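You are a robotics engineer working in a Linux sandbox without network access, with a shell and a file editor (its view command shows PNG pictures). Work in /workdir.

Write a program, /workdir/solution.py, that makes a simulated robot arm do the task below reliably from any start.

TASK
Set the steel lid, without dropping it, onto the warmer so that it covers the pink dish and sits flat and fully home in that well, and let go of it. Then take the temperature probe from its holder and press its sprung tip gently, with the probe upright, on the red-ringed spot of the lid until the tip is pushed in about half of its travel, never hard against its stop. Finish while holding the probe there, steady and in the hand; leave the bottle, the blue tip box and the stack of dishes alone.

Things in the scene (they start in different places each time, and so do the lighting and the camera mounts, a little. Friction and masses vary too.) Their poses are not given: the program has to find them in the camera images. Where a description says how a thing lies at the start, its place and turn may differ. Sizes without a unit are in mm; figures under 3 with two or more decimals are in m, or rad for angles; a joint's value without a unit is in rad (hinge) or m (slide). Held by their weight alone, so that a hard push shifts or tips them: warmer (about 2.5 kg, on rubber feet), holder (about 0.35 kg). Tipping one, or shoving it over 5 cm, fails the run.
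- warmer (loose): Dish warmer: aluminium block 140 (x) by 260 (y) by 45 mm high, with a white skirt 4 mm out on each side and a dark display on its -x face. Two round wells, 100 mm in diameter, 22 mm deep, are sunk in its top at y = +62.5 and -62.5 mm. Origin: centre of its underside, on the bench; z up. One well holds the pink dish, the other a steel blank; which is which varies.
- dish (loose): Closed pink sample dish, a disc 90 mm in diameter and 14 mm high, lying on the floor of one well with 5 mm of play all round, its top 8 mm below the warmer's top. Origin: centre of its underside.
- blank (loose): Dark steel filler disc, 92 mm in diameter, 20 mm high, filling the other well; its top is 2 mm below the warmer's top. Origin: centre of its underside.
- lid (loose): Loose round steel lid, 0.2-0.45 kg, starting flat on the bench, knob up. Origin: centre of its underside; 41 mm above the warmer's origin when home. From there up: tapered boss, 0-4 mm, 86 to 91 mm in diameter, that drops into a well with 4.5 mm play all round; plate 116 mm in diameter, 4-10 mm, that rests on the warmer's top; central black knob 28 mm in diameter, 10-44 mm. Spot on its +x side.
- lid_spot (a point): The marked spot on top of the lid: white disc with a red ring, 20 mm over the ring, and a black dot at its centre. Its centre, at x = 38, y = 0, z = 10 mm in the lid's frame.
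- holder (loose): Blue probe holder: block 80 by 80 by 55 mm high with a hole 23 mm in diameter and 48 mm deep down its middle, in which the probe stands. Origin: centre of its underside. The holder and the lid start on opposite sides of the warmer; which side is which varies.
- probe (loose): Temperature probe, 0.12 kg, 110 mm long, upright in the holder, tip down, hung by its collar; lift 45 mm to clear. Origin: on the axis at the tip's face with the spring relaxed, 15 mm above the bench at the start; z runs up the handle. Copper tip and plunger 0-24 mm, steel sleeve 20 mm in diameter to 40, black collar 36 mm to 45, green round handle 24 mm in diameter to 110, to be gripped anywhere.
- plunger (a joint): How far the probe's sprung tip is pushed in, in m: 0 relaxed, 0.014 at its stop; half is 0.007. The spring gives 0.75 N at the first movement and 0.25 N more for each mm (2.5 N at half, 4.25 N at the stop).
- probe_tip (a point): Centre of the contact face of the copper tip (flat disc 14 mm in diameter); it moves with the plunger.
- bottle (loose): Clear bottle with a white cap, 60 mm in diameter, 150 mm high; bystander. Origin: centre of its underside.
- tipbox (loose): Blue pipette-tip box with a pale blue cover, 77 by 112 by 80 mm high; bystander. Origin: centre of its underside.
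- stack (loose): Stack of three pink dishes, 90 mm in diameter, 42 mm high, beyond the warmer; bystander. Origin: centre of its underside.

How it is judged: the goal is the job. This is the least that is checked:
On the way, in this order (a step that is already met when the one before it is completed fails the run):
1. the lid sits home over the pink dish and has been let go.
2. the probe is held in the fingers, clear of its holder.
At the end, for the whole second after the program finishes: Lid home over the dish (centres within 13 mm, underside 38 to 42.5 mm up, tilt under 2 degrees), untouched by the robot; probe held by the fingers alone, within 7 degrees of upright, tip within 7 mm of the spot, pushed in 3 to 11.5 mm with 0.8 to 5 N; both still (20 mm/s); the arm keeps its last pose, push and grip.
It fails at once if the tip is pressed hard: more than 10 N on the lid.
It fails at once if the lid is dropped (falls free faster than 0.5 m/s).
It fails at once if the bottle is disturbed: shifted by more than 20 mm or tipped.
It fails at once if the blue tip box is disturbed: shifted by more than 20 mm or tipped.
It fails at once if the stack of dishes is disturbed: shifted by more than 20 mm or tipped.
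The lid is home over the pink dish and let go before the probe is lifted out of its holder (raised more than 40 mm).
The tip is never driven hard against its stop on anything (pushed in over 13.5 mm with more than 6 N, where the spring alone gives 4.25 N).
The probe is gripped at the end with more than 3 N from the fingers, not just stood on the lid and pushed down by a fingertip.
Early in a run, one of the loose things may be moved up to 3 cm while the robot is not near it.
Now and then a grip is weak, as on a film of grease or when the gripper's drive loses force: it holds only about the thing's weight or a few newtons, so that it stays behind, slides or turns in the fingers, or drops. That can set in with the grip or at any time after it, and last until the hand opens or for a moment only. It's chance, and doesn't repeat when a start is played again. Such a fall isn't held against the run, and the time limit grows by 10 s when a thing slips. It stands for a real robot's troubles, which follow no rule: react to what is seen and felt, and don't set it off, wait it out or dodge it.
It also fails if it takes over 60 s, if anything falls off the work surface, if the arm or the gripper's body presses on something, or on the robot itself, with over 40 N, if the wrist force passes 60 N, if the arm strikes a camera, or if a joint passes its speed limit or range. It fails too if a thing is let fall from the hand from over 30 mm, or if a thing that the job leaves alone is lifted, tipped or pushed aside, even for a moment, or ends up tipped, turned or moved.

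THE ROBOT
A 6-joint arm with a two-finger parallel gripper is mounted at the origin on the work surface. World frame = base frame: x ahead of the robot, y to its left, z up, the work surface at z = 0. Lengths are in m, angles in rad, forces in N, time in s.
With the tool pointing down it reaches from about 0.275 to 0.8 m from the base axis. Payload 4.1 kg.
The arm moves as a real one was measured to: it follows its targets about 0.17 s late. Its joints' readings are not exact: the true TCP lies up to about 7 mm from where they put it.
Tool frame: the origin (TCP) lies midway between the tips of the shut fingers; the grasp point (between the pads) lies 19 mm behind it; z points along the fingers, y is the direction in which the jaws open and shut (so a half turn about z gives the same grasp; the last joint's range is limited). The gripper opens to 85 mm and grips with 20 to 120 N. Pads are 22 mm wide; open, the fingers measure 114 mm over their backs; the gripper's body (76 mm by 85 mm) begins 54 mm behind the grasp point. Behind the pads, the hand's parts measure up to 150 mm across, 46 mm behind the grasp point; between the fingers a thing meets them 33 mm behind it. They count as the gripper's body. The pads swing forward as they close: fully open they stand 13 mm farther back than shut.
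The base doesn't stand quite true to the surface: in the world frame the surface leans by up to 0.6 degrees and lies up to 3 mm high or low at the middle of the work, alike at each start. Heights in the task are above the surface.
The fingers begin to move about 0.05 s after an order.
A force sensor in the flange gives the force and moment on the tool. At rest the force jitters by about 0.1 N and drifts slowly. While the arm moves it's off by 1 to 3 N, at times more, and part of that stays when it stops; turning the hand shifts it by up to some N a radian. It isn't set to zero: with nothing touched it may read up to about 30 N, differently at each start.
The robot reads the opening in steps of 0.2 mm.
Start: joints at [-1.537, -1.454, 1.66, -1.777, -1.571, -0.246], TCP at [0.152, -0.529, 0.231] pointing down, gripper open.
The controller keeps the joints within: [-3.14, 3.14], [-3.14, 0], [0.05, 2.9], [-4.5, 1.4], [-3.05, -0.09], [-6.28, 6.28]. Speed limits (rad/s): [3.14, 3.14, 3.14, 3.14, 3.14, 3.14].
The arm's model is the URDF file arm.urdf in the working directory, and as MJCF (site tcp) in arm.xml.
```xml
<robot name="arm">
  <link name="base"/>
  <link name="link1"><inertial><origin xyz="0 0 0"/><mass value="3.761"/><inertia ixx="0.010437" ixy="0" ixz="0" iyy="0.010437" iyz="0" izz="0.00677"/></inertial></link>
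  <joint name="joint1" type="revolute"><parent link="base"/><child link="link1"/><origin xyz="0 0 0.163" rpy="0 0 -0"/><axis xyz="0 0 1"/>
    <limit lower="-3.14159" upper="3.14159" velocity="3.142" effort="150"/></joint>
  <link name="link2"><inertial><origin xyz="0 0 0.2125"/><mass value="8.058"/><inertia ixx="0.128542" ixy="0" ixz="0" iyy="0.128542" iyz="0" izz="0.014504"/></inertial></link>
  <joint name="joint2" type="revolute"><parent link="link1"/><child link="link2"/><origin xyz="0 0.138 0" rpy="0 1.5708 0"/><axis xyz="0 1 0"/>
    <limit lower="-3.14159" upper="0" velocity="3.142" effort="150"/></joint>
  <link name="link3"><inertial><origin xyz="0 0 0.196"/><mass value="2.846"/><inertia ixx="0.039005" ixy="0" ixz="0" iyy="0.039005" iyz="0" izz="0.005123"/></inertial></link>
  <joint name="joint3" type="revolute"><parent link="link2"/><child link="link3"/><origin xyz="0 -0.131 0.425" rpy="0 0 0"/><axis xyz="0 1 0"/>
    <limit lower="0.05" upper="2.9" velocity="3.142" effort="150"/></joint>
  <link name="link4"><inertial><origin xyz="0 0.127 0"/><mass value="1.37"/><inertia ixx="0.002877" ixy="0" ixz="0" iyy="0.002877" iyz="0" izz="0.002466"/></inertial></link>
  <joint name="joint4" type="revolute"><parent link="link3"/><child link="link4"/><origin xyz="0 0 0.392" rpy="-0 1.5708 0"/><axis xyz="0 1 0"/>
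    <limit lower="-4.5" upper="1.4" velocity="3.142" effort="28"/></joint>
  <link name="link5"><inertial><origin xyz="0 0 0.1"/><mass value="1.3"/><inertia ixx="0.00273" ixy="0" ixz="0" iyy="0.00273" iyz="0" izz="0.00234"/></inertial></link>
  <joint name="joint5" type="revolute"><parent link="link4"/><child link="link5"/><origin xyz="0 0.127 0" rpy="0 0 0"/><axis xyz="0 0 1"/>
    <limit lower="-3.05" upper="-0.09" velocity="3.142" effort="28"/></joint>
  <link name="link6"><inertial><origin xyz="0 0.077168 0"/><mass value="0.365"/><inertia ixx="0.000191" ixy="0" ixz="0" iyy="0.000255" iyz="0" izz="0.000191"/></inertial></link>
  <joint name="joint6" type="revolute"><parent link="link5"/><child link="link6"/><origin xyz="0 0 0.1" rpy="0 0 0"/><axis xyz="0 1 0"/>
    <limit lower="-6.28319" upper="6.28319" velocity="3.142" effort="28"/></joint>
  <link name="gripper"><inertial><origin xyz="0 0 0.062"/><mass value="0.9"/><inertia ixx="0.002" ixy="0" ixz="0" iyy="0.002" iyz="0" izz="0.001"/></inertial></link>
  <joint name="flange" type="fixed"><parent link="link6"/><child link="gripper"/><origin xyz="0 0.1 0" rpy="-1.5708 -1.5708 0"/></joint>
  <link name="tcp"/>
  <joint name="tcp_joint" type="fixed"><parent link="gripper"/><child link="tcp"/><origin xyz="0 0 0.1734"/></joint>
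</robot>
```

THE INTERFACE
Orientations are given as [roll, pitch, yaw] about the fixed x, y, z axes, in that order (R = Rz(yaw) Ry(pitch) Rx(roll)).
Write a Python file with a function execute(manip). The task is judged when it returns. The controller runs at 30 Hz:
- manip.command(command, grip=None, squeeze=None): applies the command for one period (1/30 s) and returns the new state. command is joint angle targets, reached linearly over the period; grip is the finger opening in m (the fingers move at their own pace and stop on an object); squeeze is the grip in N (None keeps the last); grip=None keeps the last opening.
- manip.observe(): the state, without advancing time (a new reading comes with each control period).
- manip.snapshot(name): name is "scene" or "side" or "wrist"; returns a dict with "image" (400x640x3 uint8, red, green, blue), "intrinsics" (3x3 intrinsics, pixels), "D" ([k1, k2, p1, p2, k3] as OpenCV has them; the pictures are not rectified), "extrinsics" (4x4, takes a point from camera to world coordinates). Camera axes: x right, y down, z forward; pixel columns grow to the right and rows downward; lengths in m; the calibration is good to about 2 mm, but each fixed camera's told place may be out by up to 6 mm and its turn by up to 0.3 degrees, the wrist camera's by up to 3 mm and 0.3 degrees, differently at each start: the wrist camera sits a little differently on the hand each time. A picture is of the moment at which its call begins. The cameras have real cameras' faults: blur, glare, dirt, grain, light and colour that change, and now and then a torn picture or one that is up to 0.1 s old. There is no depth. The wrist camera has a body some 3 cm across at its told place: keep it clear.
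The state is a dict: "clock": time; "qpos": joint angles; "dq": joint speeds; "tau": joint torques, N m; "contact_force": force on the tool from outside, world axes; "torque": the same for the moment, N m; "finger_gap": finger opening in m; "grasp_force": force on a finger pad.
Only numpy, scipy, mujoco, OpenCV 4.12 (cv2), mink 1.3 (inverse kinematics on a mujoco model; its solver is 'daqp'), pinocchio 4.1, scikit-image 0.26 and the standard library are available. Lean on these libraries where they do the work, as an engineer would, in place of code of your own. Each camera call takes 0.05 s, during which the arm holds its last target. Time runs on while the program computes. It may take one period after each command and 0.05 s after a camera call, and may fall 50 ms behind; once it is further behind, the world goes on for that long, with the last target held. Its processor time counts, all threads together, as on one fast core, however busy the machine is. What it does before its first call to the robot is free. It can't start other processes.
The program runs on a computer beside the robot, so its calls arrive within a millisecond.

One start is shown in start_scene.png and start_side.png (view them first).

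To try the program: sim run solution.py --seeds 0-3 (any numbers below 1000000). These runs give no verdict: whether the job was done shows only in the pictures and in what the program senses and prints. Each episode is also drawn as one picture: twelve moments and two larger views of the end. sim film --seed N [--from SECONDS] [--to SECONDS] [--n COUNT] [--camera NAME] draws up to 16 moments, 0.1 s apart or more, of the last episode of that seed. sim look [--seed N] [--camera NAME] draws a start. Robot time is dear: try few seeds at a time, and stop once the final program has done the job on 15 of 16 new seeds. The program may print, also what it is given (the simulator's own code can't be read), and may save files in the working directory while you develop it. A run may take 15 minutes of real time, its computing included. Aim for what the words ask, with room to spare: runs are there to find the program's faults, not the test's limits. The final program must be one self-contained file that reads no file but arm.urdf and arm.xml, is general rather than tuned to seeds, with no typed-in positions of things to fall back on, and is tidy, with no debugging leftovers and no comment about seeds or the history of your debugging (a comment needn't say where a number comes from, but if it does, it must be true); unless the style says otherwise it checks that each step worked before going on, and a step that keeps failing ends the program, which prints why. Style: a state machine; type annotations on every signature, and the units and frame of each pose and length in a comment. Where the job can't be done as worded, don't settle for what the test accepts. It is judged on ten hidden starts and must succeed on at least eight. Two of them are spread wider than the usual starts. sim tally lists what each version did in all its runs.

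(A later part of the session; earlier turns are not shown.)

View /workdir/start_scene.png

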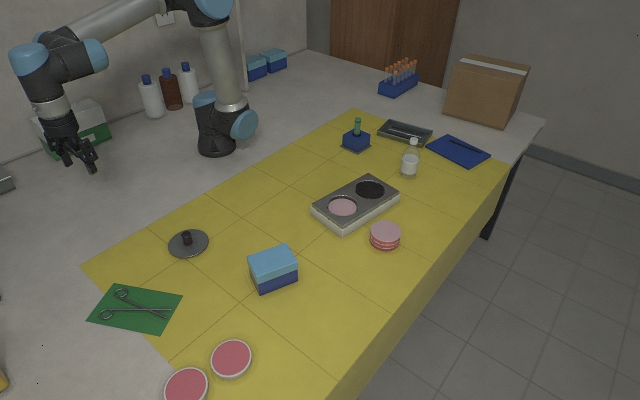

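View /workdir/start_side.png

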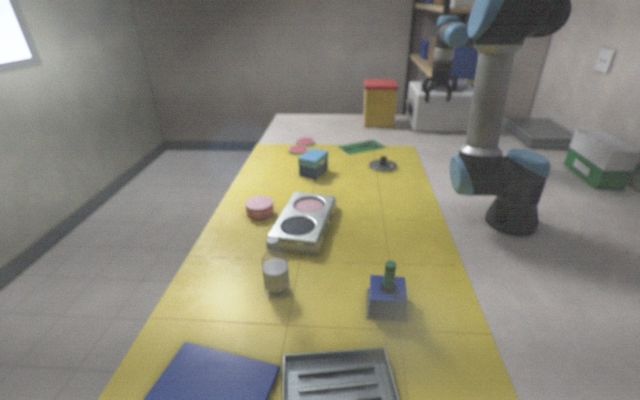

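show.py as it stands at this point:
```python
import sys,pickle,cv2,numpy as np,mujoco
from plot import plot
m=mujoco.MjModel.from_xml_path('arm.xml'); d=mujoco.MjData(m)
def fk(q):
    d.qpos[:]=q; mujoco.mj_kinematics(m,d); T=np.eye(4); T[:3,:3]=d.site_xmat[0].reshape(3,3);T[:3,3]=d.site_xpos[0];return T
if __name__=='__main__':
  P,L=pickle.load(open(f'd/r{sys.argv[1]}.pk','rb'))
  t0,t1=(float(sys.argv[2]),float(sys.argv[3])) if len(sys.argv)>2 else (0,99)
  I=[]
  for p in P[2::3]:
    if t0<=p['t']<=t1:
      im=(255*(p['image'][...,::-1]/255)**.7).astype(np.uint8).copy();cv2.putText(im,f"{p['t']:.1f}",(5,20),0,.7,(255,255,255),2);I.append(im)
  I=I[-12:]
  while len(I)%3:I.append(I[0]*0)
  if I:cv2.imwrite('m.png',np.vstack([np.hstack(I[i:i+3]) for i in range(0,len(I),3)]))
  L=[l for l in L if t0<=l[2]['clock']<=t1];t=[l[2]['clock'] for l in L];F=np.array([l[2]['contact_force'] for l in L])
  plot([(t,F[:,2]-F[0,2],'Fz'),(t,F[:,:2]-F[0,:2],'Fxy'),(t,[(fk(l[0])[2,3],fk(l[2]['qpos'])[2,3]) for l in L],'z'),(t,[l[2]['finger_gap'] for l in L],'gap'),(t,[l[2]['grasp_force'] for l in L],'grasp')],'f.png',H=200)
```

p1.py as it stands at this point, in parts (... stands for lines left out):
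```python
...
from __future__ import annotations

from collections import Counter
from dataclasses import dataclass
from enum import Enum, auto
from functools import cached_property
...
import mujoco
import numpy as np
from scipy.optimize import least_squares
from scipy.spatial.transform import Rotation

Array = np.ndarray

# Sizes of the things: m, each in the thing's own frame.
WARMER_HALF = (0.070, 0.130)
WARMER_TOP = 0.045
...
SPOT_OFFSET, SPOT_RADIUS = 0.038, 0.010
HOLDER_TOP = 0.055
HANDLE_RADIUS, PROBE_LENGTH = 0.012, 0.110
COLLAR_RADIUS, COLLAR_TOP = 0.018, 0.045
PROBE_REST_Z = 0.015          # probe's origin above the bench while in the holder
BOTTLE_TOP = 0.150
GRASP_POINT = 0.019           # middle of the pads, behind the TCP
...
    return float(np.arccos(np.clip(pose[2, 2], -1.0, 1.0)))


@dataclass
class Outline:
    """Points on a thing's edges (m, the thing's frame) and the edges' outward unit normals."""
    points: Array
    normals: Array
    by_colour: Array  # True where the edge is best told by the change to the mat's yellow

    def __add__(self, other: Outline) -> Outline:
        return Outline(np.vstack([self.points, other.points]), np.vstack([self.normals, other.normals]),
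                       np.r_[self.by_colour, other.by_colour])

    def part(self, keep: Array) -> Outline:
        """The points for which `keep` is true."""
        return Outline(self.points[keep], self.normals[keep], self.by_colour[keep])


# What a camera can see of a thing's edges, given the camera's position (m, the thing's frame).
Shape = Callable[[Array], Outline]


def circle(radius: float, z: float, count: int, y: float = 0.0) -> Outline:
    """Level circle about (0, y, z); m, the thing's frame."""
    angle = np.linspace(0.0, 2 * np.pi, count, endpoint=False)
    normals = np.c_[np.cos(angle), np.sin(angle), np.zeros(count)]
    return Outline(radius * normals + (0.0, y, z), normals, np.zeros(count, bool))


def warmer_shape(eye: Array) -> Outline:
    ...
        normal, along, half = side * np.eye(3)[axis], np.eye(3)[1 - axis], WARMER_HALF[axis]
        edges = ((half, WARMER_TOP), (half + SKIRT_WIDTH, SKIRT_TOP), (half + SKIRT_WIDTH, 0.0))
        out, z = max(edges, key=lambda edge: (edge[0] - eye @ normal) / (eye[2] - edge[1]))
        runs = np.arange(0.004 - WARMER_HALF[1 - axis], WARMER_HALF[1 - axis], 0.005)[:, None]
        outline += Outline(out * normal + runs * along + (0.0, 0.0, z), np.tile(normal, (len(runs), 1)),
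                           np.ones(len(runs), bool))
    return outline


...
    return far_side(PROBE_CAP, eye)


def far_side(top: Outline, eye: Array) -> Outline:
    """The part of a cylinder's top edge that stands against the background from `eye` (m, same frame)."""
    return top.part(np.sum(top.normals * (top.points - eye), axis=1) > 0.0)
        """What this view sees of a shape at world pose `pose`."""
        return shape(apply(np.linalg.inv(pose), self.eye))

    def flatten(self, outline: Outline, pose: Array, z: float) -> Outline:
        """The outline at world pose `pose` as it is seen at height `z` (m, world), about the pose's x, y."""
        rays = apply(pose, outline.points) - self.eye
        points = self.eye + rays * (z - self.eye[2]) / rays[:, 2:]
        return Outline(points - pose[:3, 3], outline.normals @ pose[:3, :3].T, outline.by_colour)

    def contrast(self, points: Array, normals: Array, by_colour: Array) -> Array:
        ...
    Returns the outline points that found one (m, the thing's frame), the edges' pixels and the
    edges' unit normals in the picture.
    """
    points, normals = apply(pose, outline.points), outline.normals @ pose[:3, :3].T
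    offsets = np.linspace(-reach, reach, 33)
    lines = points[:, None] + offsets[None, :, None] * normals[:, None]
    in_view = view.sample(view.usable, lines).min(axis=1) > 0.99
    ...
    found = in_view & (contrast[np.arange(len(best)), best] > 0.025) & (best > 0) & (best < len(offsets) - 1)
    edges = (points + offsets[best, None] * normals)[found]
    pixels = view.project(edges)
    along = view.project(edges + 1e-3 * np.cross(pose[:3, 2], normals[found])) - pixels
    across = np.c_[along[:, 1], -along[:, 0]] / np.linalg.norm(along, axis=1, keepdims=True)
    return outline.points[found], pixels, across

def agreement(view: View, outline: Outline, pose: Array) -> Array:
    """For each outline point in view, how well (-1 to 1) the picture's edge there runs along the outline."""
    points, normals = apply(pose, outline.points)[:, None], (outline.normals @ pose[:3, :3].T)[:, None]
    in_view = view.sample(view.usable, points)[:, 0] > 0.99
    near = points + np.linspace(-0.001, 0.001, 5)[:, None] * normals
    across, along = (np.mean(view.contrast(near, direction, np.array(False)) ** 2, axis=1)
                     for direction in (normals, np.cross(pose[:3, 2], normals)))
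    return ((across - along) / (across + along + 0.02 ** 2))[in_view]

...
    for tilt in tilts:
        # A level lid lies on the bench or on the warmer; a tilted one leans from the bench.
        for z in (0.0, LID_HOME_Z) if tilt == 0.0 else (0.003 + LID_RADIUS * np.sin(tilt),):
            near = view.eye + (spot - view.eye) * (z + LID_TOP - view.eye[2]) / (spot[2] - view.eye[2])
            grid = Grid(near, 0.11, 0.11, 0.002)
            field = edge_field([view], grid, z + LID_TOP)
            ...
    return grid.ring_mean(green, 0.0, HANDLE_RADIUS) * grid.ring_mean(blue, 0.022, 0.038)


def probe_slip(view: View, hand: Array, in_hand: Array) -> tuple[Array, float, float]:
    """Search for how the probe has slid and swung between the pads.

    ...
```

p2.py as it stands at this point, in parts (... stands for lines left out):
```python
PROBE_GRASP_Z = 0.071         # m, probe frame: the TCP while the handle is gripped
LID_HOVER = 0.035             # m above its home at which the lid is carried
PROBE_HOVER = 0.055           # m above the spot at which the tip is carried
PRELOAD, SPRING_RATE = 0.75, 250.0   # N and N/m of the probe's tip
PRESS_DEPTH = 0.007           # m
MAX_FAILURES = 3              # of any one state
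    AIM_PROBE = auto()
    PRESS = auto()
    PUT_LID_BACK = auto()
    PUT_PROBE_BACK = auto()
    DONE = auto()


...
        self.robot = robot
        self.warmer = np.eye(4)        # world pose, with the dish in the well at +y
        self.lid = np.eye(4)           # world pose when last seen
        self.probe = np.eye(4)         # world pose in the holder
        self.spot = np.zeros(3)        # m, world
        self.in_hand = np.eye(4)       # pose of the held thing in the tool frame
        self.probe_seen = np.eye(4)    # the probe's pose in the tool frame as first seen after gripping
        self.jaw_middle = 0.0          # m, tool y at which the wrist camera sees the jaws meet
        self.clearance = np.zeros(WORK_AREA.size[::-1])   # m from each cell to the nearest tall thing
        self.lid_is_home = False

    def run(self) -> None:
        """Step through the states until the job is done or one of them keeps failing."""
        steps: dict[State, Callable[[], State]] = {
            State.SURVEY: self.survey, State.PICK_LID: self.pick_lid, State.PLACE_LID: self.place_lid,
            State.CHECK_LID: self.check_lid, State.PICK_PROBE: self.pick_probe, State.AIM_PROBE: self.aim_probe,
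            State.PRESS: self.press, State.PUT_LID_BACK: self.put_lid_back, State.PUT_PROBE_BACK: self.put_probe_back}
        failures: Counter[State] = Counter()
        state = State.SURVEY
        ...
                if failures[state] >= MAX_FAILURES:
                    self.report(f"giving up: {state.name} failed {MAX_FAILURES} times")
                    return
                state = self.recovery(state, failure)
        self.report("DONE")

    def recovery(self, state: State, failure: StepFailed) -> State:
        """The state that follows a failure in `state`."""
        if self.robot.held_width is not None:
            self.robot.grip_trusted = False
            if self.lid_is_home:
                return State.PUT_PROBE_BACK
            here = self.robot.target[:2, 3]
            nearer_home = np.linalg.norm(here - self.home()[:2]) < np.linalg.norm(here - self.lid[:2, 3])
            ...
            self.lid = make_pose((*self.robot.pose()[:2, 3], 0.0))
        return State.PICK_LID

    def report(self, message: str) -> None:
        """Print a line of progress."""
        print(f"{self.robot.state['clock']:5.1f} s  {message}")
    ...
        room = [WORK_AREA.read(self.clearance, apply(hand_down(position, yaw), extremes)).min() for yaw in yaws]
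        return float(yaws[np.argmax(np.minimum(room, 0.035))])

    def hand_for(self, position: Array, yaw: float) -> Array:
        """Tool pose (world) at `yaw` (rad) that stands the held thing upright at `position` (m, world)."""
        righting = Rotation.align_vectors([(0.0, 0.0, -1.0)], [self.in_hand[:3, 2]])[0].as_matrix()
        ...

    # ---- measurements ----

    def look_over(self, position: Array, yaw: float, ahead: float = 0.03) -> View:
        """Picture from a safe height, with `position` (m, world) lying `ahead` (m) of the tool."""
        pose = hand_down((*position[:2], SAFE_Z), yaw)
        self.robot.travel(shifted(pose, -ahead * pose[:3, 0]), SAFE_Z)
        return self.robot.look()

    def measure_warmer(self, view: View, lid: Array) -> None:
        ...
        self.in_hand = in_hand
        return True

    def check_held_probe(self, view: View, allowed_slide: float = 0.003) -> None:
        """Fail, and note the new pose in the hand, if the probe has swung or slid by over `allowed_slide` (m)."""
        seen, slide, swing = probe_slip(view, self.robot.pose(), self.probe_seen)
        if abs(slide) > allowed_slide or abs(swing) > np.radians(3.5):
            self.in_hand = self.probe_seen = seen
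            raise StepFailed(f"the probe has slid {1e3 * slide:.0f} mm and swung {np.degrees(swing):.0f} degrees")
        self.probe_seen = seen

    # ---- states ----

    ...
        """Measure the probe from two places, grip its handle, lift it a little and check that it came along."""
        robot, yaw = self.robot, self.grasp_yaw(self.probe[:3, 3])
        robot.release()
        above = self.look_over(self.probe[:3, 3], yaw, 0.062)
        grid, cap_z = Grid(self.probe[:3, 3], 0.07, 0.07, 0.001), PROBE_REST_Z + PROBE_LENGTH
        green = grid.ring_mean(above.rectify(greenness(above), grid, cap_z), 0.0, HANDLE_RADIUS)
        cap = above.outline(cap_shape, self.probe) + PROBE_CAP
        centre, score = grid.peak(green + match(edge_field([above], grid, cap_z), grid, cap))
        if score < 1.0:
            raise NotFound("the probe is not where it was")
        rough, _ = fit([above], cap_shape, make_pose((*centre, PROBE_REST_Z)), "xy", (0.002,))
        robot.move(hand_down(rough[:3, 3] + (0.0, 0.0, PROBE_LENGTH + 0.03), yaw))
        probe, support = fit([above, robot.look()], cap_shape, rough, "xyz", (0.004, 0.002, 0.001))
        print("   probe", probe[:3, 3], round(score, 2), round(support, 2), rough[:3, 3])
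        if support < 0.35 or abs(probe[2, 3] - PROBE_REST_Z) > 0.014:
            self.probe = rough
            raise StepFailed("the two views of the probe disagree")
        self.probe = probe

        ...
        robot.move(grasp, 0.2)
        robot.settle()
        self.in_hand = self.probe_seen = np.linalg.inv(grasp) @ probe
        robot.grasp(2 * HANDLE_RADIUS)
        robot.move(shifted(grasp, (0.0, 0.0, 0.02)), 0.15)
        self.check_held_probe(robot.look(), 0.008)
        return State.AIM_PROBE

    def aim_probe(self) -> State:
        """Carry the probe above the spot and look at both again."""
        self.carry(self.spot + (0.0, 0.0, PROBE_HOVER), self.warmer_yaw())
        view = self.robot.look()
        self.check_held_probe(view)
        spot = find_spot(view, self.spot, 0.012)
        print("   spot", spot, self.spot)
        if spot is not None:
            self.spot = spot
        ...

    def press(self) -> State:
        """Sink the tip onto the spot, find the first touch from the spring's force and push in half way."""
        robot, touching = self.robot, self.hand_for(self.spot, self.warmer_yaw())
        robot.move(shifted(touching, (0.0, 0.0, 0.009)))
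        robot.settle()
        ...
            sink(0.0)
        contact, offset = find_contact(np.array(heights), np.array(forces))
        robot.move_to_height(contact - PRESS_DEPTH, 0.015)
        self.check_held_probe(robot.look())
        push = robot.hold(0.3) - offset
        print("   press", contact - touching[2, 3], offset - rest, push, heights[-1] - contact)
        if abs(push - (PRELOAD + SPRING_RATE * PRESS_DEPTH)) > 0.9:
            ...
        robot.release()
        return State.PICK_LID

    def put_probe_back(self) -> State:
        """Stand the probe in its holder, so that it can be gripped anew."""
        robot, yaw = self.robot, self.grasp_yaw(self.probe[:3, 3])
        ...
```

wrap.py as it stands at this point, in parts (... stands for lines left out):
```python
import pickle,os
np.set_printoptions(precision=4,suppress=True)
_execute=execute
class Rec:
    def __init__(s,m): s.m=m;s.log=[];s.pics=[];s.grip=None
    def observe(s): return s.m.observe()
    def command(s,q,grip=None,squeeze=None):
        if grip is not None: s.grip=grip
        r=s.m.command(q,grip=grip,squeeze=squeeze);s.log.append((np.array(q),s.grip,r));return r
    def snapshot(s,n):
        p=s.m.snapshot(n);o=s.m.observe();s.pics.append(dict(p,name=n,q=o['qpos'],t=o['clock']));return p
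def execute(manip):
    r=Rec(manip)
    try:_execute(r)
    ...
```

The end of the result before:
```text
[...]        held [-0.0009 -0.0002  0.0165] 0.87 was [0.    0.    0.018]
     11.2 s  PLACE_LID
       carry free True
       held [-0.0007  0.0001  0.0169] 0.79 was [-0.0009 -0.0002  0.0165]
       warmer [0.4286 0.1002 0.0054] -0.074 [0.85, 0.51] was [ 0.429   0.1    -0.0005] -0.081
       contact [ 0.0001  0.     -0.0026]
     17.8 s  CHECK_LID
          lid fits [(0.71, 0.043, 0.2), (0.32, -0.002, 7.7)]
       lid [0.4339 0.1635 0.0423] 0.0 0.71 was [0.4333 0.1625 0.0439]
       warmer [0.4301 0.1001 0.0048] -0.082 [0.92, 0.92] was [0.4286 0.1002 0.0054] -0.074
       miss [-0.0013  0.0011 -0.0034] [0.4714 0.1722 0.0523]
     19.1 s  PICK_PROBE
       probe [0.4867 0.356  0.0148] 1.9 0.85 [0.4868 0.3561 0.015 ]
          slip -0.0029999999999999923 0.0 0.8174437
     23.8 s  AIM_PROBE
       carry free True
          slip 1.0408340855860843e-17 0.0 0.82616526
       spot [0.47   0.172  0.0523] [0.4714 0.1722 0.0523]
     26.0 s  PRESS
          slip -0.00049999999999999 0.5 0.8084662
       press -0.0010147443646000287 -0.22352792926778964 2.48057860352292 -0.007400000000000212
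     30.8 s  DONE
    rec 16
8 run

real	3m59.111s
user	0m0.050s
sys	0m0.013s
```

```bash
cd /workdir; cat > ends.py <<'E'
import sys,glob,cv2,numpy as np,os
I=[]
for s in sys.argv[1:]:
    f=max(glob.glob(f'pics/film_*_{s}.png'),key=os.path.getmtime);im=cv2.imread(f)[675:];im=cv2.resize(im,None,fx=.8,fy=.8,interpolation=cv2.INTER_AREA);cv2.putText(im,s,(5,50),0,1,(255,255,255),2);I.append(im)
if len(I)%2:I.append(I[0]*0)
cv2.imwrite('m.png',np.vstack([np.hstack(I[i:i+2]) for i in range(0,len(I),2)]))
E
python3 show.py 12 22 34; python3 ends.py 9 10 11 12 13 14 15 16; python3 -c "
import pickle
for r in (5,6,12,15):
  P,L=pickle.load(open(f'd/r{r}.pk','rb'));print(r,[(round(l[2]['clock'],2),round(l[2]['grasp_force'],1)) for l in L if l[1]==0 and l[2]['finger_gap']<.03 and l[2]['grasp_force']<42][:40])"
```

View /workdir/m.png

View /workdir/f.png

```text
5 [(10.14, 0.0), (10.41, 26.2), (10.44, 18.9), (10.47, 17.6), (10.51, 16.9), (10.54, 16.1), (10.57, 15.2), (10.61, 14.2), (10.64, 13.2), (10.68, 12.4), (10.71, 11.8), (10.74, 11.4), (10.78, 14.3), (10.81, 16.0), (10.84, 16.6), (10.88, 16.6), (10.91, 16.6), (10.94, 16.6), (10.97, 16.6), (11.01, 16.6), (11.04, 16.6), (11.07, 16.8), (11.11, 16.9), (11.14, 17.0), (11.18, 17.2), (11.21, 17.4), (11.24, 17.6), (11.28, 17.9), (11.31, 18.2), (11.34, 18.5), (11.38, 18.7), (11.41, 19.0), (11.44, 19.3), (11.47, 19.6), (11.51, 19.9), (11.54, 20.2), (11.57, 20.5), (11.61, 20.8), (11.64, 17.7), (11.68, 17.0)]
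6 [(10.43, 2.2), (21.87, 0.0), (21.9, 1.1), (23.73, 26.1), (23.77, 12.3), (23.8, 9.9), (23.83, 9.2), (32.93, 0.0), (32.97, 0.1), (33.2, 37.9), (33.23, 17.6), (33.27, 14.4), (33.3, 13.8), (33.33, 13.6), (33.37, 13.5), (33.4, 13.5), (33.43, 13.5), (37.43, 0.0), (37.47, 0.6)]
12 [(9.34, 0.0), (22.35, 0.0), (22.38, 0.2), (23.05, 16.8), (23.08, 11.2), (23.12, 10.0), (23.15, 9.7), (23.18, 9.4), (23.22, 7.5), (23.25, 7.1), (23.28, 7.2), (23.32, 7.2), (23.35, 7.4), (23.38, 7.6), (23.42, 8.8), (23.45, 9.4), (23.48, 9.7), (23.52, 10.1), (23.55, 10.6), (23.58, 11.0), (23.62, 11.3), (23.65, 11.3), (23.68, 11.3), (23.72, 11.3), (23.75, 11.3), (23.78, 11.3), (23.82, 11.3), (23.85, 11.3), (27.82, 0.0), (27.85, 0.1), (30.02, 16.1), (30.06, 10.1), (30.09, 8.8), (37.48, 0.0), (37.51, 0.1)]
15 [(9.38, 0.2), (9.65, 39.4), (9.68, 15.2), (9.72, 11.7), (9.75, 10.5), (9.78, 10.2), (9.82, 9.9), (9.85, 9.7), (9.88, 9.5), (9.92, 9.4), (9.95, 9.4), (9.98, 9.3), (10.02, 9.3), (10.05, 9.3), (10.08, 9.3), (10.12, 9.2), (10.15, 9.3), (10.18, 9.4), (10.22, 9.4), (10.25, 9.5), (10.28, 9.5), (10.32, 9.6), (10.35, 9.8), (10.38, 9.9), (10.42, 10.0), (10.45, 10.1), (10.48, 10.3), (10.52, 10.4), (10.55, 10.6), (10.58, 10.7), (10.62, 10.8), (10.65, 11.0), (10.68, 11.1), (10.72, 11.2), (10.75, 11.4), (10.78, 11.5), (10.82, 11.7), (10.85, 11.8), (10.88, 12.0), (10.92, 12.1)]
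```

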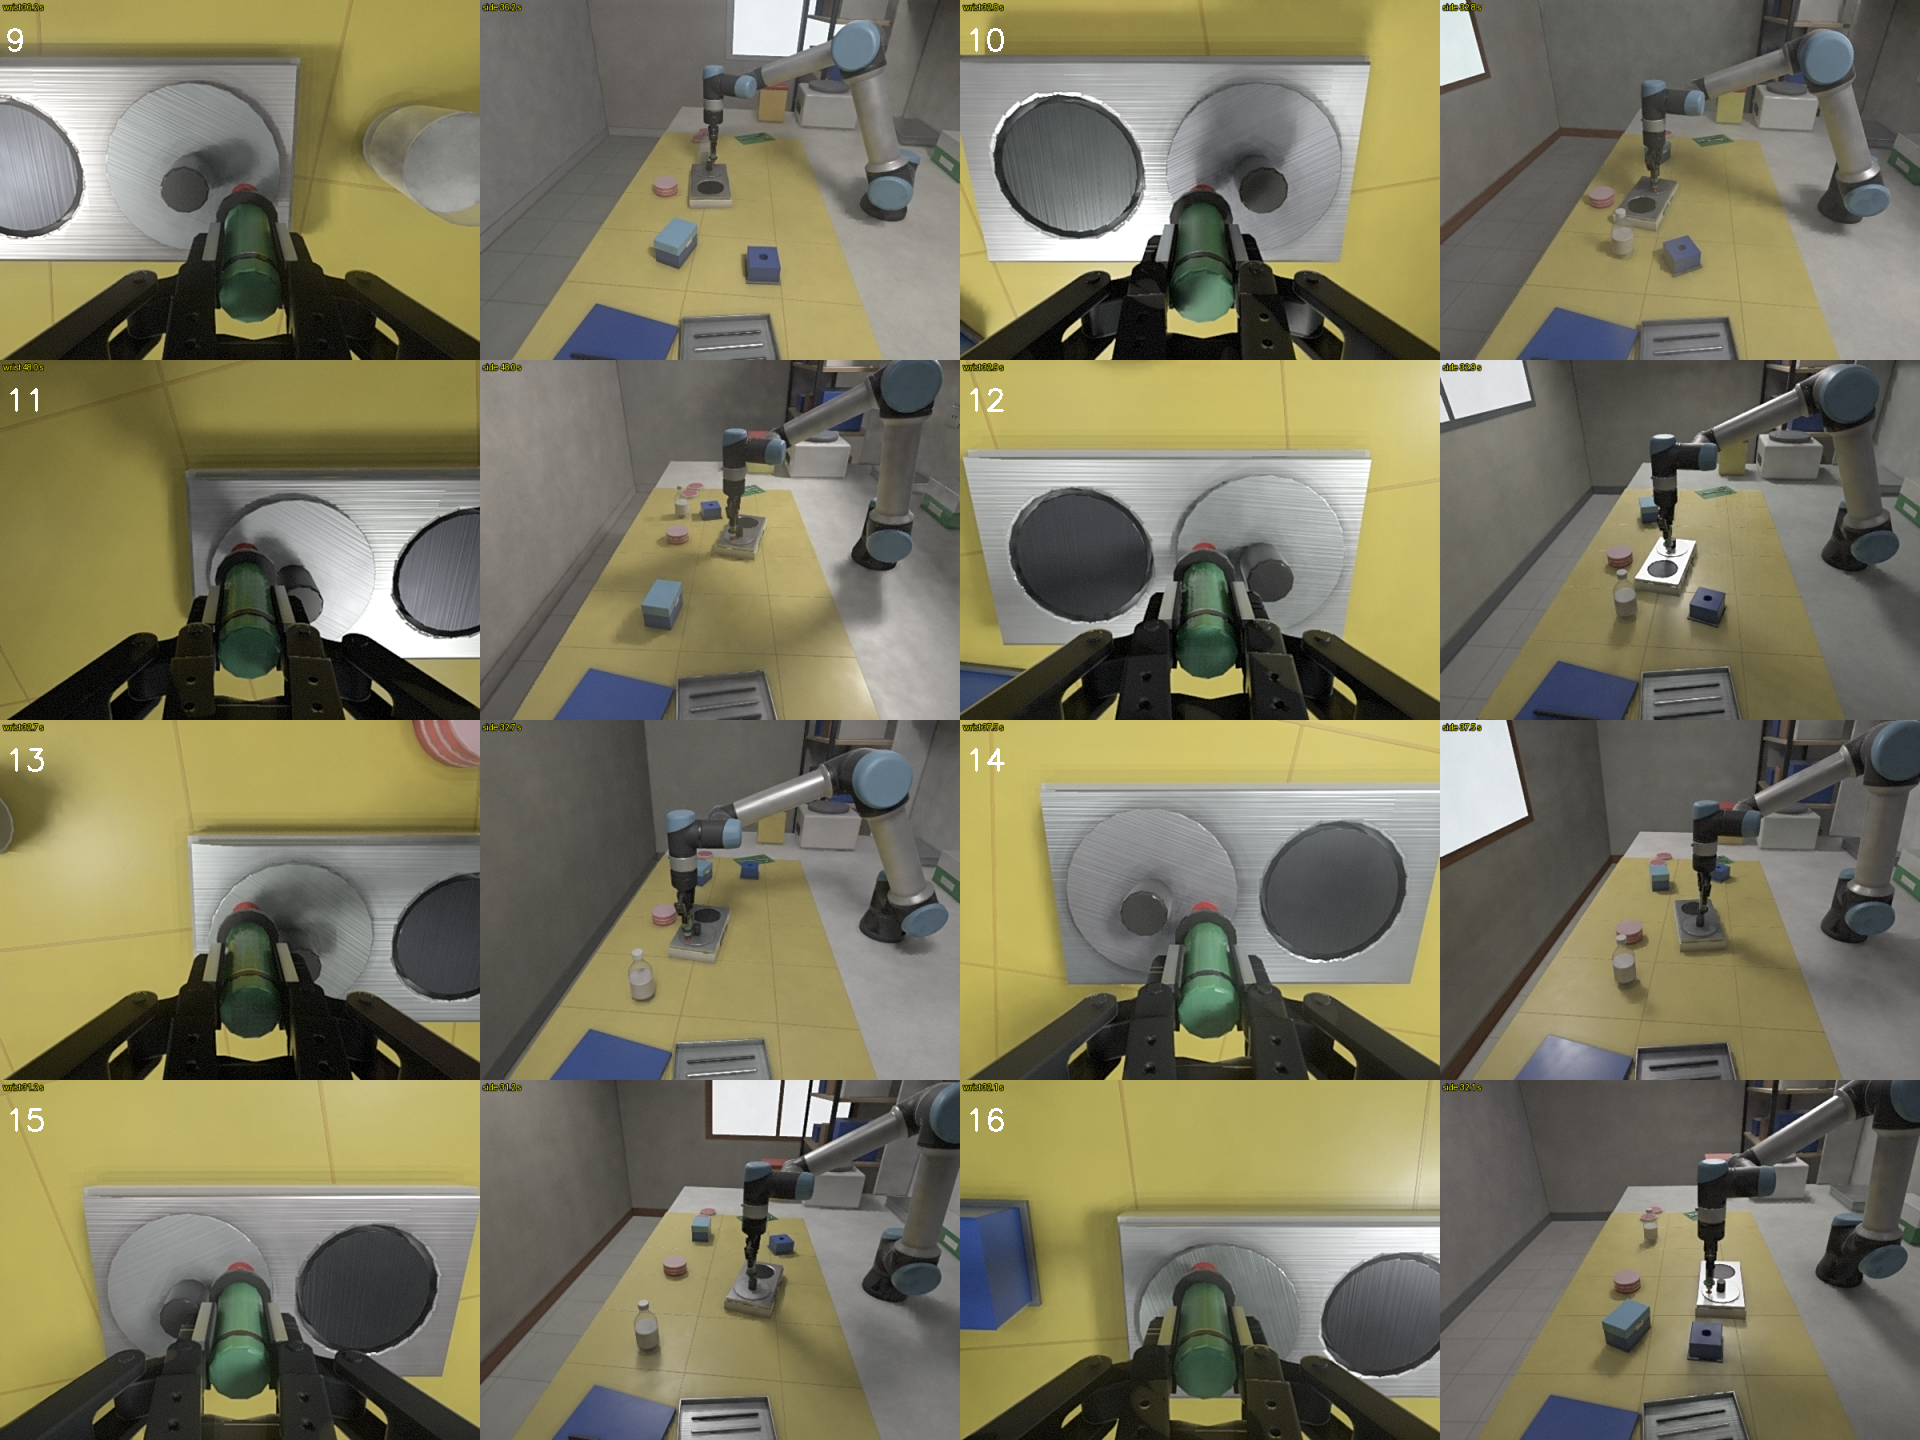

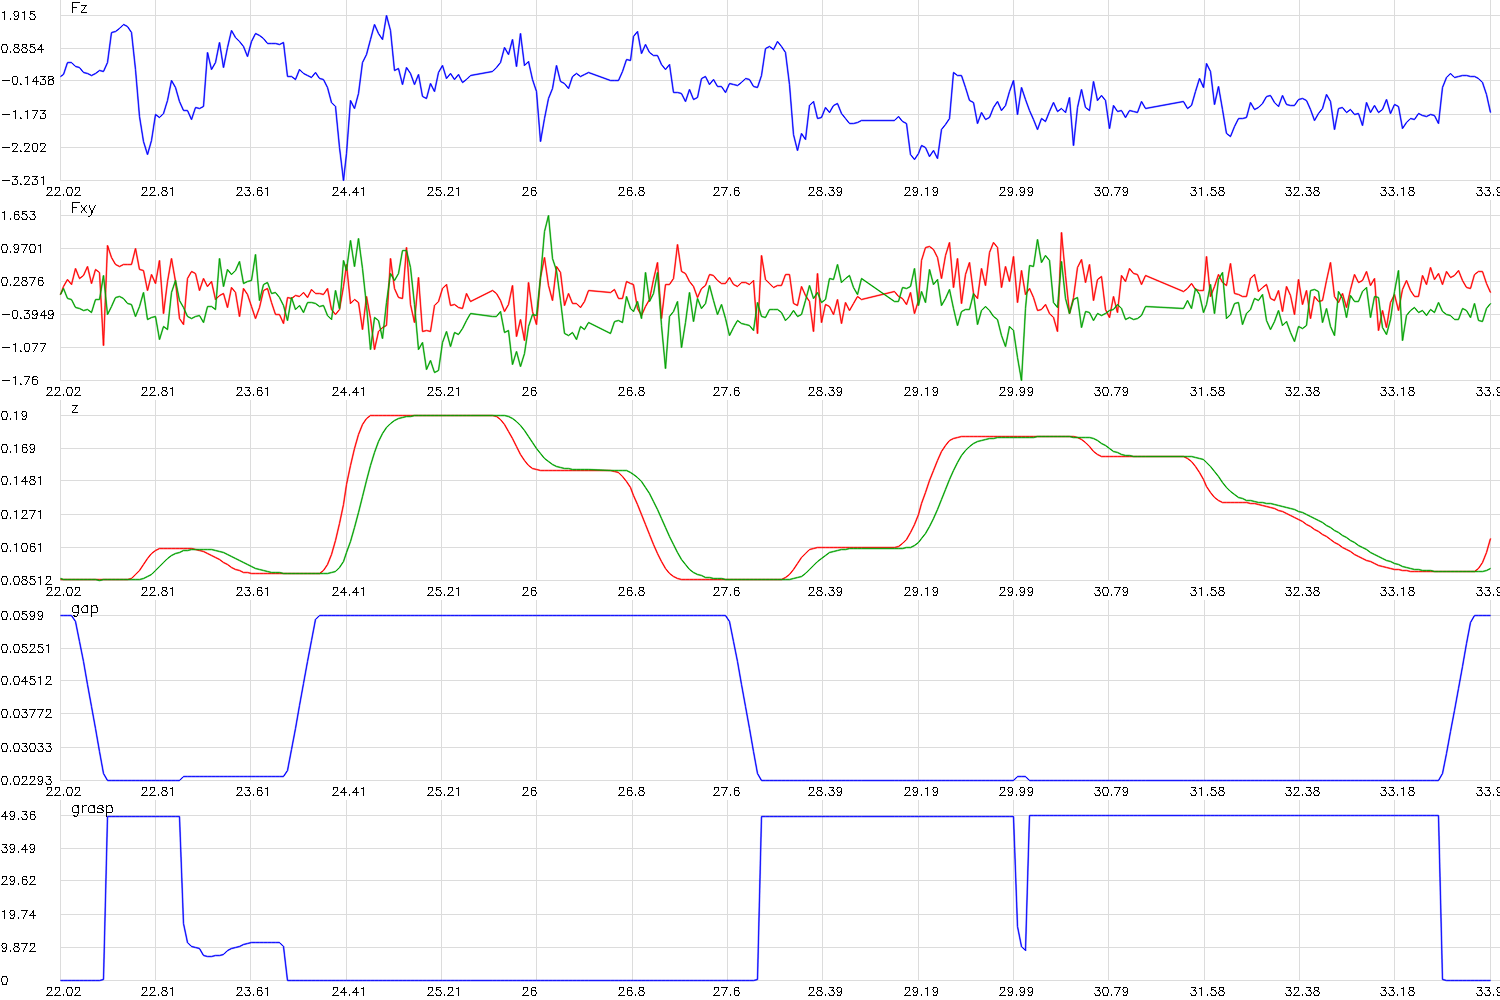

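```bash
cd /workdir; python3 - <<'E'
s=open('p1.py').read()
def rep(a,b):
    global s
    assert a in s,a
    s=s.replace(a,b)
a=s.index('@dataclass\nclass Outline');b=s.index('# What a camera can see')
s=s[:a]+'''@dataclass
class Outline:
    """Points on a thing's edges (m, the thing's frame), with unit vectors across and along the edges."""
    points: Array
    normals: Array
    tangents: Array
    by_colour: Array  # True where the edge is best told by the change to the mat's yellow

    def __add__(self, other: Outline) -> Outline:
        return Outline(*(np.concatenate(pair) for pair in zip(vars(self).values(), vars(other).values())))

    def part(self, keep: Array) -> Outline:
        """The points for which `keep` is true."""
        return Outline(*(values[keep] for values in vars(self).values()))

    def at(self, pose: Array) -> Outline:
        """The outline in the frame that the thing's `pose` is given in."""
        rotation = pose[:3, :3]
        return Outline(apply(pose, self.points), self.normals @ rotation.T, self.tangents @ rotation.T, self.by_colour)


'''+s[b:]
rep('''    return Outline(radius * normals + (0.0, y, z), normals, np.zeros(count, bool))
''','''    return Outline(radius * normals + (0.0, y, z), normals, np.cross(UP, normals), np.zeros(count, bool))


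def line(start: Array, end: Array, normal: Array, spacing: float, by_colour: bool = False) -> Outline:
    """Straight edge from `start` to `end` with a point every `spacing`; m, the thing's frame."""
    length = np.linalg.norm(end - start)
    count = round(length / spacing)
    return Outline(np.linspace(start, end, count), np.tile(normal, (count, 1)),
                   np.tile((end - start) / length, (count, 1)), np.full(count, by_colour))
''')
rep("Array = np.ndarray\n","Array = np.ndarray\nUP = np.array([0.0, 0.0, 1.0])\n")
rep('''        runs = np.arange(0.004 - WARMER_HALF[1 - axis], WARMER_HALF[1 - axis], 0.005)[:, None]
        outline += Outline(out * normal + runs * along + (0.0, 0.0, z), np.tile(normal, (len(runs), 1)),
                           np.ones(len(runs), bool))
''','''        middle, run = out * normal + z * UP, (WARMER_HALF[1 - axis] - 0.004) * along
        outline += line(middle - run, middle + run, normal, 0.005, by_colour=True)
''')
rep('''def far_side(''','''def lying_probe_shape(eye: Array) -> Outline:
    """The ends of the handle and the flanks of handle and sleeve, seen from `eye` (m, probe frame)."""
    toward = np.array([*eye[:2], 0.0]) / np.linalg.norm(eye[:2])
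    ends = PROBE_CAP + HANDLE_FOOT
    outline = replace(ends, normals=np.tile(UP, (len(ends.points), 1))).part(ends.normals @ toward > 0.6)
    for side in (np.cross(UP, toward), np.cross(toward, UP)):
        for radius, low, high in ((HANDLE_RADIUS, COLLAR_TOP + 0.003, PROBE_LENGTH - 0.003), SLEEVE):
            outline += line(radius * side + low * UP, radius * side + high * UP, side, 0.002)
    return outline


def far_side(''')
rep("COLLAR_RADIUS, COLLAR_TOP = 0.018, 0.045\n","COLLAR_TOP = 0.045\nSLEEVE = (0.010, 0.025, 0.038)  # radius and the stretch of z that is in plain sight\n")
rep("import dataclass","import dataclass, replace")
rep('''        rays = apply(pose, outline.points) - self.eye
        points = self.eye + rays * (z - self.eye[2]) / rays[:, 2:]
        return Outline(points - pose[:3, 3], outline.normals @ pose[:3, :3].T, outline.by_colour)''','''        placed = outline.at(pose)
        return replace(placed, points=self.at_height(placed.points, z) - pose[:3, 3])''')
rep('''    def flatten(''','''    def at_height(self, points: Array, z: float) -> Array:
        """Where the lines of sight to `points` cross the height `z`; m, world."""
        rays = points - self.eye
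        return self.eye + rays * (z - self.eye[2]) / rays[..., 2:]

    def flatten(''')
rep("view.eye + (spot - view.eye) * (z + LID_TOP - view.eye[2]) / (spot[2] - view.eye[2])","view.at_height(spot, z + LID_TOP)")
rep('''    points, normals = apply(pose, outline.points), outline.normals @ pose[:3, :3].T
    offsets''','''    placed = outline.at(pose)
    points, normals = placed.points, placed.normals
    offsets''')
rep("np.cross(pose[:3, 2], normals[found])","placed.tangents[found]")
rep('''    points, normals = apply(pose, outline.points)[:, None], (outline.normals @ pose[:3, :3].T)[:, None]
''','''    placed = outline.at(pose)
    points, normals, tangents = placed.points[:, None], placed.normals[:, None], placed.tangents[:, None]
''')
rep("(normals, np.cross(pose[:3, 2], normals))","(normals, tangents)")
rep('''def probe_slip(''','''def find_handle(view: View, near: Array, radius: float) -> tuple[Array, float] | None:
    """Middle (m, world) and heading (rad) of a lying green handle, within `radius` (m) of `near` (m, world)."""
    grid = Grid(near, radius, radius, 0.0015)
    green = view.rectify(greenness(view) * view.usable, grid, near[2]) > 0.4
    green = cv2.morphologyEx(green.astype(np.uint8), cv2.MORPH_CLOSE, np.ones((5, 5), np.uint8))
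    handles = []
    for region in regionprops(label(green)):
        length, width = grid.cell * region.axis_major_length, grid.cell * region.axis_minor_length
        if 0.05 < length < 0.11 and 0.016 < width < 0.04:
            middle = grid.corner + grid.cell * np.array(region.centroid[::-1])
            handles.append((np.array([*middle, near[2]]), np.pi / 2 - region.orientation))
    return min(handles, key=lambda handle: np.linalg.norm(handle[0] - near), default=None)


def fit_lying_probe(views: Sequence[View], middles: Sequence[Array], heading: float) -> tuple[Array, float]:
    """World pose and support of a probe whose handle two views see toward `middles` (m, world)."""
    heights = np.arange(0.0, 0.09, 0.001)
    gaps = [np.linalg.norm(views[0].at_height(middles[0], z) - views[1].at_height(middles[1], z)) for z in heights]
    middle = views[0].at_height(middles[0], heights[np.argmin(gaps)])
    fits = []
    for end in (0.0, np.pi):
        rotation = turn("z", heading + end) @ turn("y", np.pi / 2)
        guess = make_pose(middle - rotation[:, 2] * (COLLAR_TOP + PROBE_LENGTH) / 2, rotation)
        fits.append(fit(views, lying_probe_shape, guess, "xyzXYZ", (0.005, 0.003, 0.002, 0.0015)))
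    print("      lying fits", [(round(f[1], 2), f[0][:3, 3], f[0][:3, 2]) for f in fits], middle)
    return max(fits, key=lambda entry: entry[1])


def probe_slip(''')
rep("import Rotation\n","import Rotation\nfrom skimage.measure import label, regionprops\n")
open('p1.py','w').write(s)

s=open('p2.py').read()
rep("    PUT_PROBE_BACK = auto()\n","    STAND_PROBE = auto()\n    PICK_FALLEN_PROBE = auto()\n")
rep("State.PUT_PROBE_BACK: self.put_probe_back}","State.STAND_PROBE: self.stand_probe,\n            State.PICK_FALLEN_PROBE: self.pick_fallen_probe}")
a=s.index('    def recovery(');b=s.index('    def report(')
s=s[:a]+'''    def recover_lid(self, state: State, failure: StepFailed) -> State:
        """The state that follows a failure in `state` before the lid is home."""
        here = self.robot.target[:2, 3]  # m, world
        if self.robot.held_width is not None:
            nearer_home = np.linalg.norm(here - self.home()[:2]) < np.linalg.norm(here - self.lid[:2, 3])
            go_on = state is State.PLACE_LID and nearer_home and not isinstance(failure, NotFound)
            return State.PLACE_LID if go_on else State.PUT_LID_BACK
        if state is State.SURVEY or isinstance(failure, NotFound):
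            return State.SURVEY
        if state in (State.PLACE_LID, State.PUT_LID_BACK):  # the lid has fallen from where the hand is
            self.lid = make_pose((*here, 0.0))
        return State.PICK_LID

    def recover_probe(self, state: State, failure: StepFailed) -> State:
        """The state that follows a failure in `state` once the lid is home."""
        if self.robot.held_width is not None:
            if state is State.PRESS:  # the lid is the nearest place to stand the probe on
                self.probe = make_pose(self.spot)
            return State.STAND_PROBE
        if state is State.PICK_FALLEN_PROBE:
            return state
        if isinstance(failure, NotFound):
            return State.PICK_FALLEN_PROBE if self.probe_was_held else State.SURVEY
        if np.linalg.norm((self.robot.target - self.probe)[:2, 3]) < 0.02 or state in (State.SURVEY, State.PICK_PROBE):
            return State.PICK_PROBE
        return State.PICK_FALLEN_PROBE

'''+s[b:]
rep("                state = self.recovery(state, failure)\n","                self.robot.grip_trusted = False\n                state = (self.recover_probe if self.lid_is_home else self.recover_lid)(state, failure)\n")
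rep("        self.lid_is_home = False\n","        self.press_yaw = 0.0           # rad, world: the hand's yaw at the spot\n        self.lid_is_home = False\n        self.probe_was_held = False\n")
rep("self.probe_seen = np.eye(4)    # the probe's pose in the tool frame as first seen after gripping","self.probe_seen: Array | None = None   # pose in the tool frame as last seen; None if gripped aslant")
rep("# world pose in the holder","# world pose where it stands or is to be stood")
rep('''        seen, slide, swing = probe_slip(view, self.robot.pose(), self.probe_seen)
        if abs(slide) > allowed_slide or abs(swing) > np.radians(3.5):
            self.in_hand = self.probe_seen = seen
            raise StepFailed(f"the probe has slid {1e3 * slide:.0f} mm and swung {np.degrees(swing):.0f} degrees")
        self.probe_seen = seen
''','''        if self.probe_seen is None:
            return True
        self.probe_seen, slide, swing = probe_slip(view, self.robot.pose(), self.probe_seen)
        firm = abs(slide) <= allowed_slide and abs(swing) <= np.radians(3.5)
        if not firm:
            self.in_hand = self.probe_seen
        return firm
''')
rep('''    def check_held_probe(self, view: View, allowed_slide: float = 0.003) -> None:
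        """Fail, and note the new pose in the hand, if the probe has swung or slid by over `allowed_slide` (m)."""''','''    def measure_held_probe(self, view: View, allowed_slide: float = 0.003) -> bool:
        """False, with the pose in the hand updated, if the probe has swung or has slid by over `allowed_slide` (m)."""''')
rep('''        self.check_held_probe(robot.look(), 0.008)
''','''        if not self.measure_held_probe(robot.look(), 0.008):
            raise StepFailed("the probe did not come along")
        self.press_yaw = self.warmer_yaw()
''')
rep("        robot.grasp(2 * HANDLE_RADIUS)\n","        self.probe_was_held = True\n        robot.grasp(2 * HANDLE_RADIUS)\n")
rep('''        self.carry(self.spot + (0.0, 0.0, PROBE_HOVER), self.warmer_yaw())
        view = self.robot.look()
        self.check_held_probe(view)
        spot = find_spot(view, self.spot, 0.012)
''','''        self.carry(self.spot + (0.0, 0.0, PROBE_HOVER), self.press_yaw)
        view = self.robot.look()
        if not self.measure_held_probe(view):
            raise StepFailed("the probe has slipped on the way")
        spot = None if self.probe_seen is None else find_spot(view, self.spot, 0.012)
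''')
rep("self.hand_for(self.spot, self.warmer_yaw())","self.hand_for(self.spot, self.press_yaw)")
rep('''        self.check_held_probe(robot.look())
''','''        if not self.measure_held_probe(robot.look()):
            raise StepFailed("the probe has slipped while pressing")
''')
rep('''    def look_over(self, position: Array, yaw: float, ahead: float = 0.03) -> View:
        """Picture from a safe height, with `position` (m, world) lying `ahead` (m) of the tool."""
        pose = hand_down((*position[:2], SAFE_Z), yaw)
        self.robot.travel(shifted(pose, -ahead * pose[:3, 0]), SAFE_Z)
''','''    def look_over(self, position: Array, yaw: float, ahead: float = 0.03, height: float = SAFE_Z) -> View:
        """Picture from the tool `height` (m, world), with `position` (m, world) lying `ahead` (m) of the tool."""
        pose = hand_down((*position[:2], height), yaw)
        self.robot.travel(shifted(pose, -ahead * pose[:3, 0]), min(height, SAFE_Z + 0.01))
''')
rep('''        above = self.look_over(self.probe[:3, 3], yaw, 0.062)
        grid, cap_z = Grid(self.probe[:3, 3], 0.07, 0.07, 0.001), PROBE_REST_Z + PROBE_LENGTH
''','''        grid, cap_z = Grid(self.probe[:3, 3], 0.07, 0.07, 0.001), self.probe[2, 3] + PROBE_LENGTH
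        above = self.look_over(self.probe[:3, 3], yaw, 0.062, cap_z + 0.065)
''')
rep('''        cap = above.outline(cap_shape, self.probe) + PROBE_CAP
''','')
rep("grid, cap_z), grid, cap))","grid, cap_z), grid, PROBE_CAP))")
rep("if score < 1.0:","if score < 1.3:")
rep("make_pose((*centre, PROBE_REST_Z))","make_pose((*centre, self.probe[2, 3]))")
rep("abs(probe[2, 3] - PROBE_REST_Z) > 0.014","abs(probe[2, 3] - rough[2, 3]) > 0.014")
rep('''            self.probe = rough
            raise StepFailed("the two views of the probe disagree")''','''            raise NotFound("the probe does not stand upright where it was")''')
rep("min(height, SAFE_Z + 0.01))","SAFE_Z)")
a=s.index('    def put_probe_back(');b=s.index('def execute(')
s=s[:a]+'''    def stand_probe(self) -> State:
        """Stand the probe in its holder or on the lid, so that it can be gripped anew."""
        robot, place = self.robot, self.probe[:3, 3]
        on_lid = place[2] > WARMER_TOP - 0.005
        yaw = self.press_yaw if on_lid or self.probe_seen is None else self.grasp_yaw(place)
        entry = place + (0.0, 0.0, 0.006 if on_lid else HOLDER_TOP - PROBE_REST_Z + 0.006)
        if np.linalg.norm((apply(robot.target, self.in_hand[:3, 3]) - place)[:2]) > 0.02:
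            self.carry(entry + (0.0, 0.0, 0.03), yaw)  # leaves room for a probe that has slid
        self.measure_held_probe(robot.look())
        if apply(robot.target, self.in_hand[:3, 3])[2] > entry[2] - 0.006:
            robot.move(self.hand_for(entry, yaw), 0.1)
        robot.lower_until_contact(apply(robot.target, self.in_hand[:3, 3])[2] - place[2] + 0.003, 3.0, 0.02)
        robot.settle()
        robot.release()
        robot.move(shifted(robot.target, -0.06 * robot.target[:3, 2]))
        return State.PICK_PROBE

    def pick_fallen_probe(self) -> State:
        """Find the lying probe and grip it aslant, so that a leaning hand can hold it upright."""
        robot = self.robot
        robot.release()
        fell_at = np.array([*robot.target[:2, 3], 0.03])  # m, world
        for place in (fell_at, *(pose[:3, 3] for pose in SURVEY_POSES)):
            found = find_handle(self.look_over(place, 0.0, 0.0, 0.36), fell_at, 0.45)
            if found is not None:
                break
        else:
            raise NotFound("the fallen probe is not in sight")
        middle, heading = found
        yaw = (heading + np.pi / 2) % np.pi - np.pi / 2
        aside = 0.05 * hand_down(middle, yaw)[:3, 1]
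        views = [self.look_over(middle + offset, yaw) for offset in (aside, -aside)]
        handles = [find_handle(view, middle, 0.12) for view in views]
        if any(handle is None for handle in handles):
            raise NotFound("the fallen probe is not where it was")
        probe, support = fit_lying_probe(views, [handle[0] for handle in handles], handles[0][1])
        if support < 0.35:
            raise NotFound("the fallen probe's pose is unclear")

        toward_tip = np.arctan2(-probe[1, 2], -probe[0, 2])
        grasp = hand_down(apply(probe, (0.0, 0.0, PROBE_GRASP_Z)), toward_tip) @ make_pose((0, 0, 0), turn("y", FALLEN_LEAN))
        grasp = grasp @ make_pose((0.0, -self.jaw_middle, 0.006))
        robot.step(robot.target, grip=2 * HANDLE_RADIUS + 0.018)
        robot.move(shifted(grasp, (0.0, 0.0, SAFE_Z - grasp[2, 3])))
        robot.move(shifted(grasp, (0.0, 0.0, 0.045)), 0.25)
        if robot.lower_until_contact(0.045, 5.0, 0.025) and robot.target[2, 3] > grasp[2, 3] + 0.005:
            raise StepFailed("something blocks the way to the fallen probe")
        robot.settle()
        self.in_hand, self.probe_seen = np.linalg.inv(robot.pose()) @ probe, None
        robot.grasp(2 * HANDLE_RADIUS)
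        robot.move_to_height(SAFE_Z + 0.05)
        self.press_yaw = self.leaning_yaw()
        return State.AIM_PROBE


'''+s[b:]
rep('''    def hand_for(''','''    def leaning_yaw(self) -> float:
        """Yaw (rad) of a hand that leans over the spot: its wrist lies that way, in reach and clear of tall things."""
        def merit(yaw: float) -> float:
            hand = apply(hand_down(self.spot, yaw), np.outer(np.linspace(0.0, 0.24, 13), (1.0, 0.0, 0.0)))
            room = min(WORK_AREA.read(self.clearance, hand).min(), 0.09)
            return room - 0.3 * abs(np.linalg.norm(hand[-1, :2]) - 0.52)

        return float(max(np.radians([90, -90, 110, -110, 130, -130, 150, -150]), key=merit))

    def hand_for(''')
rep("PRELOAD, SPRING_RATE =","FALLEN_LEAN = np.radians(30)  # of the hand from the vertical when it grips the lying probe\nPRELOAD, SPRING_RATE =")
open('p2.py','w').write(s)
s=open('wrap.py').read()
rep("        r=s.m.command(","""        if STAGE:
            st=s.m.observe();T=TASK[0]
            if not s.fired and T.robot.held_width and STAGE(T,T.robot.pose()[:3,3]): s.fired=st['clock'];print('STAGED',s.fired,T.robot.pose()[:3,3])
            if s.fired and not s.back:
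                if st['clock']<s.fired+OPEN_FOR: grip=st['finger_gap']*0+(.0285 if not T.lid_is_home else .0245)+.001
                else: grip=s.grip;s.back=True
        r=s.m.command(""")
rep("s.grip=None","s.grip=None;s.fired=0;s.back=False")
rep("class Rec:","TASK=[]\n_run=Task.run\ndef run(self): TASK.append(self);_run(self)\nTask.run=run\nclass Rec:")
s+="STAGE=None;OPEN_FOR=.4\n"
open('wrap.py','w').write(s)
E
mk(){ cat p1.py p2.py wrap.py > $1; echo "$2" >> $1; }
mk st1.py "STAGE=lambda T,p: T.lid_is_home and np.linalg.norm(p[:2]-T.probe[:2,3])>.11"
time sim run st1.py --seeds 12-13 | grep -v -e drawn -e ring -e printed | awk '/^seed|peaks/{p=0;print} /STAGED/{p=1} p'
```

```text
seed 12: ran (45.5 s, 0.83 s of it while the program computed)
  peaks (forces smoothed over 0.04 s; joint_speed as a share of its limit): {'wrist_N': 6.03, 'joint_speed': 0.41}
    STAGED 25.6917 [0.5488 0.2066 0.1794]
     25.8 s  AIM_PROBE failed: the grip has gone weak
     25.8 s  STAND_PROBE
       carry free True
     26.2 s  STAND_PROBE failed: the thing has left the fingers
     26.2 s  PICK_FALLEN_PROBE
     32.9 s  PICK_FALLEN_PROBE failed: the fallen probe is not in sight
     32.9 s  PICK_FALLEN_PROBE
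     38.4 s  PICK_FALLEN_PROBE failed: the fallen probe is not in sight
     38.4 s  PICK_FALLEN_PROBE
     43.8 s  PICK_FALLEN_PROBE failed: the fallen probe is not in sight
     43.8 s  giving up: PICK_FALLEN_PROBE failed 3 times
    rec 17
seed 13: ran (58.37 s, 1.0 s of it while the program computed)
  peaks (forces smoothed over 0.04 s; joint_speed as a share of its limit): {'wrist_N': 18.01, 'joint_speed': 0.59}
    STAGED 36.4833 [ 0.5081 -0.318   0.1775]
     36.5 s  AIM_PROBE failed: the grip has gone weak
     36.5 s  STAND_PROBE
       carry free True
     37.0 s  STAND_PROBE failed: the thing has left the fingers
     37.0 s  PICK_FALLEN_PROBE
          lying fits [(0.79, array([ 0.5407, -0.2289,  0.0286]), array([ 0.3148,  0.9405, -0.1277])), (0.73, array([ 0.5889, -0.084 ,  0.0046]), array([-0.3073, -0.9339,  0.1826]))] [ 0.5644 -0.1573  0.022 ]
     50.7 s  AIM_PROBE
       carry free True
       spot None [0.6661 0.1828 0.0516]
     53.2 s  PRESS
       press 0.004792163256580245 0.046049538890124975 2.6095062692046387 -0.006600000000000203
     57.1 s  DONE
    rec 18
2 run

real	1m31.614s
user	0m0.034s
sys	0m0.017s
```

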